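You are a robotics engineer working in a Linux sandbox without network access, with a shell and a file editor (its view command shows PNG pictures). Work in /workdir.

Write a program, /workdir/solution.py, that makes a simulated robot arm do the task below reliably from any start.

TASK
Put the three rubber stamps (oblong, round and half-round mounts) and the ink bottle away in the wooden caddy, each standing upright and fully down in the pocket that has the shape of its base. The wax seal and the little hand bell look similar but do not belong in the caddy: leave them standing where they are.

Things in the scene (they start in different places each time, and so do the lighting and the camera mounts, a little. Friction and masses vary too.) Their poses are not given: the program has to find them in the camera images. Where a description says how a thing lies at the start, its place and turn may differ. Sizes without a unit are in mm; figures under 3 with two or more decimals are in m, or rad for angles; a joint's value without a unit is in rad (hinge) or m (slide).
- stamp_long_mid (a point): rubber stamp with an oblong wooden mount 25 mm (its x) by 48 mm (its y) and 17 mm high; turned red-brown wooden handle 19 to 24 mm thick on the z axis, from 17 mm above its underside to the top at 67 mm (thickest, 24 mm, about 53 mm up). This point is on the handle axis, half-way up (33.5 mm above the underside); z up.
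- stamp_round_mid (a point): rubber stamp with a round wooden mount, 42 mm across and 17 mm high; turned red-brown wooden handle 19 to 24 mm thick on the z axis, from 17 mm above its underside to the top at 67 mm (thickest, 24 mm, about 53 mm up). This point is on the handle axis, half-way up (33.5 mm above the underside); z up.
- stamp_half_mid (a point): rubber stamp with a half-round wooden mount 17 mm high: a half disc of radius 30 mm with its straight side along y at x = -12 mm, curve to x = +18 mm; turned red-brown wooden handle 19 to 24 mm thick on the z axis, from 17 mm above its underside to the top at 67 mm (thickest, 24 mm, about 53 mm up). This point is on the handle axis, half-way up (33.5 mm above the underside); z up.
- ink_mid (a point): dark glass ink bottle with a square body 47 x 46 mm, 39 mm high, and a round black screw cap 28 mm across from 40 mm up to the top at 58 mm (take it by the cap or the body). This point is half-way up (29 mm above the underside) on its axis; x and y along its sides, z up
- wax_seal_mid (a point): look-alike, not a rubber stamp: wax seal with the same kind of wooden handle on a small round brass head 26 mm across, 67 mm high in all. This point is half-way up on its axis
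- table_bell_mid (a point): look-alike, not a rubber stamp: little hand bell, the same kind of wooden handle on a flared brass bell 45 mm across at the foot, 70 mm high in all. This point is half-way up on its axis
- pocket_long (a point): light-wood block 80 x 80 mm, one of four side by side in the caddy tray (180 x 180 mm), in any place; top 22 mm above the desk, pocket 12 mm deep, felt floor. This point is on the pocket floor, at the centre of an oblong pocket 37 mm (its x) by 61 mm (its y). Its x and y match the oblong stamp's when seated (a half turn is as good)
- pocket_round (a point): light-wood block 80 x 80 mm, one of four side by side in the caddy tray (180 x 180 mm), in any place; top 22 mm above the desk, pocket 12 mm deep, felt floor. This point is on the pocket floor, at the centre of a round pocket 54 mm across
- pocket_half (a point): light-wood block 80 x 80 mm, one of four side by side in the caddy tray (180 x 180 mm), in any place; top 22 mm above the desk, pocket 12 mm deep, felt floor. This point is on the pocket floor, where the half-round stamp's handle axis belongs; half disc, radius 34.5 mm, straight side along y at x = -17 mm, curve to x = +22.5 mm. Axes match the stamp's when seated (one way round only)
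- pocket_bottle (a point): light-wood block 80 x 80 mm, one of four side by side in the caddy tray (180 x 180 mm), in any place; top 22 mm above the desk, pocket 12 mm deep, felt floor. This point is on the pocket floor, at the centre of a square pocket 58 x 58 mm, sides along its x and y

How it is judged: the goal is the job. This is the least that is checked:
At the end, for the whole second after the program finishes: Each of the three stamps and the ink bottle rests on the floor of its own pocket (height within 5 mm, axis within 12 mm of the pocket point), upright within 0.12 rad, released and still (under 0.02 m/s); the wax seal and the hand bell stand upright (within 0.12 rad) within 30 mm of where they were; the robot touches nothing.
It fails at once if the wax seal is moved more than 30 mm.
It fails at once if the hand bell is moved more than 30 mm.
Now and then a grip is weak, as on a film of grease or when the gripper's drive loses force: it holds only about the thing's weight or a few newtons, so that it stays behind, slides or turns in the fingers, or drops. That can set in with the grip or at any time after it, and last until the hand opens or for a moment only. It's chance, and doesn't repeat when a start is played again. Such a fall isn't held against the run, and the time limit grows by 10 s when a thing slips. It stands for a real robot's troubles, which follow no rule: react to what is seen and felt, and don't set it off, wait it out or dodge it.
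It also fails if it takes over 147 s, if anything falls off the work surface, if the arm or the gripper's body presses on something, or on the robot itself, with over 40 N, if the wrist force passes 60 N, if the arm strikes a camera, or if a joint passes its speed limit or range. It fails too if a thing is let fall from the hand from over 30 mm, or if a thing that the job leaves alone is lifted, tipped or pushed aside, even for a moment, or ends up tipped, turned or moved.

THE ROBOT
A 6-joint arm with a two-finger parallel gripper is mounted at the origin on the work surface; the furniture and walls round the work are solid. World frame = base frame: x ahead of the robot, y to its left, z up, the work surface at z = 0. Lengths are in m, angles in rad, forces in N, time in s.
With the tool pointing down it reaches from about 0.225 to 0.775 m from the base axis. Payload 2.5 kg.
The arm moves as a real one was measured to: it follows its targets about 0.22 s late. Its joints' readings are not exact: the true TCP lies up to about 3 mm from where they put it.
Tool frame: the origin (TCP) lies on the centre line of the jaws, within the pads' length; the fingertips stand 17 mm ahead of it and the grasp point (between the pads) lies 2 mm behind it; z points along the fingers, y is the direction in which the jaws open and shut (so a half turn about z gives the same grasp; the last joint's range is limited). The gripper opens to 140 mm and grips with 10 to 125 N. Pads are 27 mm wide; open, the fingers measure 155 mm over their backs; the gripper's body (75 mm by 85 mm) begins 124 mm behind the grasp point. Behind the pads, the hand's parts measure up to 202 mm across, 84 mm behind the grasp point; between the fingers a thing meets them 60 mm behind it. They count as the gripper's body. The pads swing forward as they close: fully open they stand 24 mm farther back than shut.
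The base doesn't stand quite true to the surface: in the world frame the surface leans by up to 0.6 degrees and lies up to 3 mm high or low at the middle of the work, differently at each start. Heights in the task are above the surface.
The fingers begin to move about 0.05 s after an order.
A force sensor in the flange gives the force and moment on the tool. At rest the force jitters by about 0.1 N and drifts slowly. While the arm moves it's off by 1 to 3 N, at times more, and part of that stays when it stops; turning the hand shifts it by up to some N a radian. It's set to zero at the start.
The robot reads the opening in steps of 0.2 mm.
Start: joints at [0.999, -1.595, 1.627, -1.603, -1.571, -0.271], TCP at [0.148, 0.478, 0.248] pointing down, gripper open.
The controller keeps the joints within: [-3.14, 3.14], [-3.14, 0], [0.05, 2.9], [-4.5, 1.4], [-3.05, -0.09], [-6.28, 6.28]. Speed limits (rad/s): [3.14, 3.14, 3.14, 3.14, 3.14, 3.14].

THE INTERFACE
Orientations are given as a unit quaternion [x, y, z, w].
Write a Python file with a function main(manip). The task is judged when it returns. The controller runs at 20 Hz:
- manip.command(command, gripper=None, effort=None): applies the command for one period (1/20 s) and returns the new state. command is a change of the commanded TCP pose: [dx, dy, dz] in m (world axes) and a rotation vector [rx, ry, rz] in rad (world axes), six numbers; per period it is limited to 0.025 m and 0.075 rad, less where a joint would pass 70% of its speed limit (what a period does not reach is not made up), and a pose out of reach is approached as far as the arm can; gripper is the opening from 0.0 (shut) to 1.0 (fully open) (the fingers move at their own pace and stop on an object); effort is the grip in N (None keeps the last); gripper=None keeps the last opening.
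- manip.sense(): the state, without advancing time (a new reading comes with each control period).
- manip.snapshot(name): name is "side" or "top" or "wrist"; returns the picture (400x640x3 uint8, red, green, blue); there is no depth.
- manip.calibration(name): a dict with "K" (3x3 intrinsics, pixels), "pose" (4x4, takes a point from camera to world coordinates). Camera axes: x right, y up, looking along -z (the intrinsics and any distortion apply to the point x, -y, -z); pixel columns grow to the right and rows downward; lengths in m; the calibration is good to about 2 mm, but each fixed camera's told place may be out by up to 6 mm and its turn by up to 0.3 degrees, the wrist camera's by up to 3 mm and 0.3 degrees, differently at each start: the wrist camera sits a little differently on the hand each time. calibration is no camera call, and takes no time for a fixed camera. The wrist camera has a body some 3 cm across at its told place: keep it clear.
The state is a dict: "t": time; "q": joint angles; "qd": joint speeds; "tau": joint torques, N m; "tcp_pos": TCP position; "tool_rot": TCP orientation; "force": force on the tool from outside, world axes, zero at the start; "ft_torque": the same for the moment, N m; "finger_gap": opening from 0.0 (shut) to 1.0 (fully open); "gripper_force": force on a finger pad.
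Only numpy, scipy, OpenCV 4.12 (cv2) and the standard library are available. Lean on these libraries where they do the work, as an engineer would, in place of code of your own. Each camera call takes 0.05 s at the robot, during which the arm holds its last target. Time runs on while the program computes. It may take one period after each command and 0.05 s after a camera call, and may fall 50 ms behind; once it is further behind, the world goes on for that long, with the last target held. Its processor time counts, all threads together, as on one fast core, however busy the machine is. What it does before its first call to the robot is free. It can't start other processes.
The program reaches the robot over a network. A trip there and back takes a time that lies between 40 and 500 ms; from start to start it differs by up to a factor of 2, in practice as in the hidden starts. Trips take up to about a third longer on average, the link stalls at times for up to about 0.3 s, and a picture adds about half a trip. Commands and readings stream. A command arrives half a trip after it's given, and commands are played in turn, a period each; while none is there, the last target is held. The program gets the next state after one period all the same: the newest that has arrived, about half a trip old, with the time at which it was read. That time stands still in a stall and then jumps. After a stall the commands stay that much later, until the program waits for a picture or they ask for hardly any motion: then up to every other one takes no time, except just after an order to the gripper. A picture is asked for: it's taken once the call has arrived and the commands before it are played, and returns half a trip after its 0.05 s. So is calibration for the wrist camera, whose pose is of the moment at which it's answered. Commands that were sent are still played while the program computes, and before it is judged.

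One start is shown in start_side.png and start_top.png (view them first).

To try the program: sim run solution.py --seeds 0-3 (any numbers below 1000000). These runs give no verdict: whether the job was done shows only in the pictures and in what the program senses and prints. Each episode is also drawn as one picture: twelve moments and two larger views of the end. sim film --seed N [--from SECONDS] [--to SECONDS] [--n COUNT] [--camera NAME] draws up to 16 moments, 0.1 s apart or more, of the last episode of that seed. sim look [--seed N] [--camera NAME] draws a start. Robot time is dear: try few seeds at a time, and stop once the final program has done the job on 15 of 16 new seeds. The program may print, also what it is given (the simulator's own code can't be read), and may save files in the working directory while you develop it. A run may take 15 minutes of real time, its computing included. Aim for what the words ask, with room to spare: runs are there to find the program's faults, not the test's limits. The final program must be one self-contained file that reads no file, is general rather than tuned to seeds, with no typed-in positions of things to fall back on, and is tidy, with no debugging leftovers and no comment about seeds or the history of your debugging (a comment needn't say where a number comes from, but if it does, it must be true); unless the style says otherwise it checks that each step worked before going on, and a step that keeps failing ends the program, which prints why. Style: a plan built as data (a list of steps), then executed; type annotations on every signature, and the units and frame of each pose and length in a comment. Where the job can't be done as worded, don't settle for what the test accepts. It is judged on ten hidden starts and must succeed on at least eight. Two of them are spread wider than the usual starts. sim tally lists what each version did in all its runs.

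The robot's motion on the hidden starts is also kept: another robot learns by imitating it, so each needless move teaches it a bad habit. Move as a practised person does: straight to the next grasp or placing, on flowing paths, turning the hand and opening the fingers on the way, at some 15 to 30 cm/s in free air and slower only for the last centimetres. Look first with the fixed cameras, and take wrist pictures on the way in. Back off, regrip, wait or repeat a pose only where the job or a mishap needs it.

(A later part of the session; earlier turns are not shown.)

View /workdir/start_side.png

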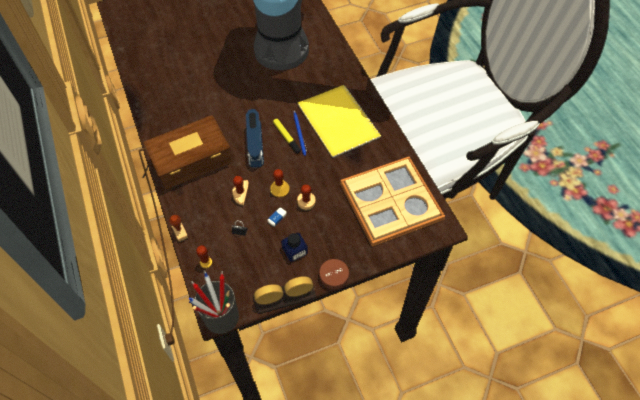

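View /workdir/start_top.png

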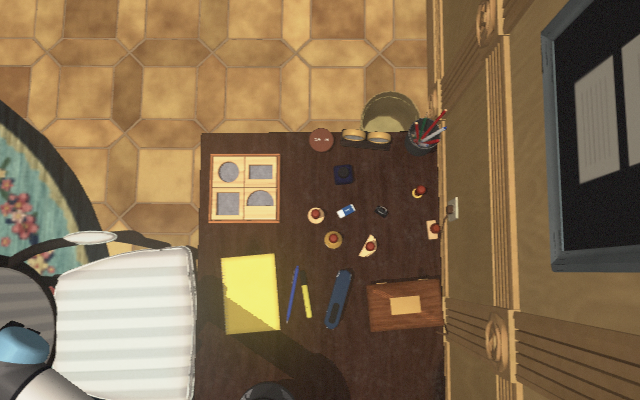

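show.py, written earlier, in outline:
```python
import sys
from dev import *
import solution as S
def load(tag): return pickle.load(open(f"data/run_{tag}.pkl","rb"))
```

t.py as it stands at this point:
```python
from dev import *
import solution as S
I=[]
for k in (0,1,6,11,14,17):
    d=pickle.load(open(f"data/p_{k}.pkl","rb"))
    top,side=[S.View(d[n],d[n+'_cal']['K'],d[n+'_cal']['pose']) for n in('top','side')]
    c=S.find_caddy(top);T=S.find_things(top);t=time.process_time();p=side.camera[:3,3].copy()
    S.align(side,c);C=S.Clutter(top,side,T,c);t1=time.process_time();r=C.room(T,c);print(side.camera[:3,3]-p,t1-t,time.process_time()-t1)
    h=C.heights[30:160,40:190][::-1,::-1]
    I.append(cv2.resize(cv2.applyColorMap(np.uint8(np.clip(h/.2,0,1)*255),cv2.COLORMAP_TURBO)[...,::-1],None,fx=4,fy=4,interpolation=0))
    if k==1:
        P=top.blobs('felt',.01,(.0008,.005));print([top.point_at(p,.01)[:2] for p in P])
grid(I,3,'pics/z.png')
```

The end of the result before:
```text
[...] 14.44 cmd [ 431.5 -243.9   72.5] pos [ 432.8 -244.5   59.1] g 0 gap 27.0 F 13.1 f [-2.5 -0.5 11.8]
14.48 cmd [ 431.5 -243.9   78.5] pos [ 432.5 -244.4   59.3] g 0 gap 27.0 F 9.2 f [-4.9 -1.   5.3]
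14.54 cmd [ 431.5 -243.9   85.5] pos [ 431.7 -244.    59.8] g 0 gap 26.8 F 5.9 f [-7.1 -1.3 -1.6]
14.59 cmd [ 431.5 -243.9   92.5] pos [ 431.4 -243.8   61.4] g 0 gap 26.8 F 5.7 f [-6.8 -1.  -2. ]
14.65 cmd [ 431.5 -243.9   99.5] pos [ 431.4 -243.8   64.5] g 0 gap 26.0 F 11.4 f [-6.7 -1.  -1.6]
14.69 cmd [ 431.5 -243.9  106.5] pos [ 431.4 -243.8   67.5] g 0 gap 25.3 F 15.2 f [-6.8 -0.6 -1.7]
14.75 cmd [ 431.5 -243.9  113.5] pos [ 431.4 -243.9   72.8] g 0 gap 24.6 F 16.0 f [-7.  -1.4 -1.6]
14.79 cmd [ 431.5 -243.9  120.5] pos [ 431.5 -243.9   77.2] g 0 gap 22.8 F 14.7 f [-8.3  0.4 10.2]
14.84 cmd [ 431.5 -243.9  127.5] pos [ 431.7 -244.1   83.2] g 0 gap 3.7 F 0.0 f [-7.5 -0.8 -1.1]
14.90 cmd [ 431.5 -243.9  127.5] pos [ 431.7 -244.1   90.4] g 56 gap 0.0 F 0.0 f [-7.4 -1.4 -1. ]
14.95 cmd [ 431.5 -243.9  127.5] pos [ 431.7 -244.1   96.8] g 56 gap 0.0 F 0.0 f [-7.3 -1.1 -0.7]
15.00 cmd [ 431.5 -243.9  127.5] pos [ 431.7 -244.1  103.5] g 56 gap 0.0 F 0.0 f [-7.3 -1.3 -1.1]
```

```bash
cd /workdir; cat > t.py <<'E'
from show import *
from scipy.optimize import least_squares
np.set_printoptions(precision=2)
L=load('0')
def resid(v,sh,pose):
    out=[]
    off=np.arange(-4,4.1,.5)
    for e in S.outline(v,sh,pose,2):
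        lines=e.pixels[:,None]+off[:,None]*e.normals[:,None]
        fall=-S.ndimage.gaussian_filter1d(S.sample(v.layer(e.colour),lines),1.5,order=1,mode='nearest')
        near=np.clip(fall,0,None);b=near@off/(near.sum(1)+1e-9);ok=(near.sum(1)>.4)&(S.sample(v.blind,lines,1)[:,8]==0)
        loc=S.moved(np.linalg.inv(pose),e.points)
        for z in np.unique(np.round(loc[:,2]/.012)):
            m=ok&(np.round(loc[:,2]/.012)==z)
            if m.sum()>4: out.append(f"{e.colour}@{z*12:.0f}:{np.median(b[m])/v.scale(pose[:3,3])*1000:+.2f}({m.sum()})")
    return ' '.join(out)
seen=set()
for f in L['fits']:
    if f['pic'] in seen or f['shape'][0][0]=='tray': continue
    seen.add(f['pic']);p,v=view(L,f);sh=[S.Part(*x) for x in f['shape']]
    pose=f['pose'].copy()
    if f['step'][:5] in('appro','grasp'):
        pose=S.aimed(v,v.project(S.moved(pose,(0,0,.03))),S.frame((*pose[:2,3],.0025),S.yaw_of(pose)),np.array([0,0,.03]))
        pose=S.refine(v,sh,pose,(.01,.01,0,0,0,.2)).pose
        print(f['step'],pose[:3,3]*1000,resid(v,sh,pose))
E
python3 t.py
```

```text
approach half-round stamp [ 596.61 -152.09    2.5 ] pale@0:+0.64(54) pale@12:+0.22(34) red@12:-0.28(19) red@48:-0.53(19) red@60:+0.15(26)
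grasp half-round stamp [ 597.32 -152.65    2.5 ] pale@0:+0.56(49) pale@12:+0.18(8) red@12:-0.08(18) red@48:-0.20(13) red@60:+0.40(26)
approach ink bottle [ 431.37 -242.59    2.5 ] blue@0:-0.44(34) blue@36:-1.19(85) black@36:-0.30(29) black@48:-0.27(6) black@60:-1.06(37)
grasp ink bottle [ 432.99 -243.04    2.5 ] blue@0:-0.19(42) blue@12:-0.31(6) blue@24:-0.21(6) blue@36:-0.98(23) black@36:+0.16(23) black@60:-1.74(19)
approach ink bottle [ 430.88 -240.84    2.5 ] blue@0:-0.63(34) blue@36:-1.39(91) black@36:-0.52(27) black@48:-0.35(6) black@60:-1.15(40)
approach ink bottle [ 430.45 -240.46    2.5 ] blue@0:-0.98(58) blue@36:-1.17(66) black@36:-1.20(27) black@48:-0.28(5) black@60:-0.58(41)
approach ink bottle [ 430.74 -241.88    2.5 ] blue@0:-0.29(34) blue@36:-1.53(91) black@36:-0.19(27) black@48:-0.27(5) black@60:-1.39(41)
approach ink bottle [ 430.43 -241.9     2.5 ] blue@0:-0.50(34) blue@36:-1.50(90) black@36:-0.38(27) black@48:-0.21(5) black@60:-1.10(41)
```

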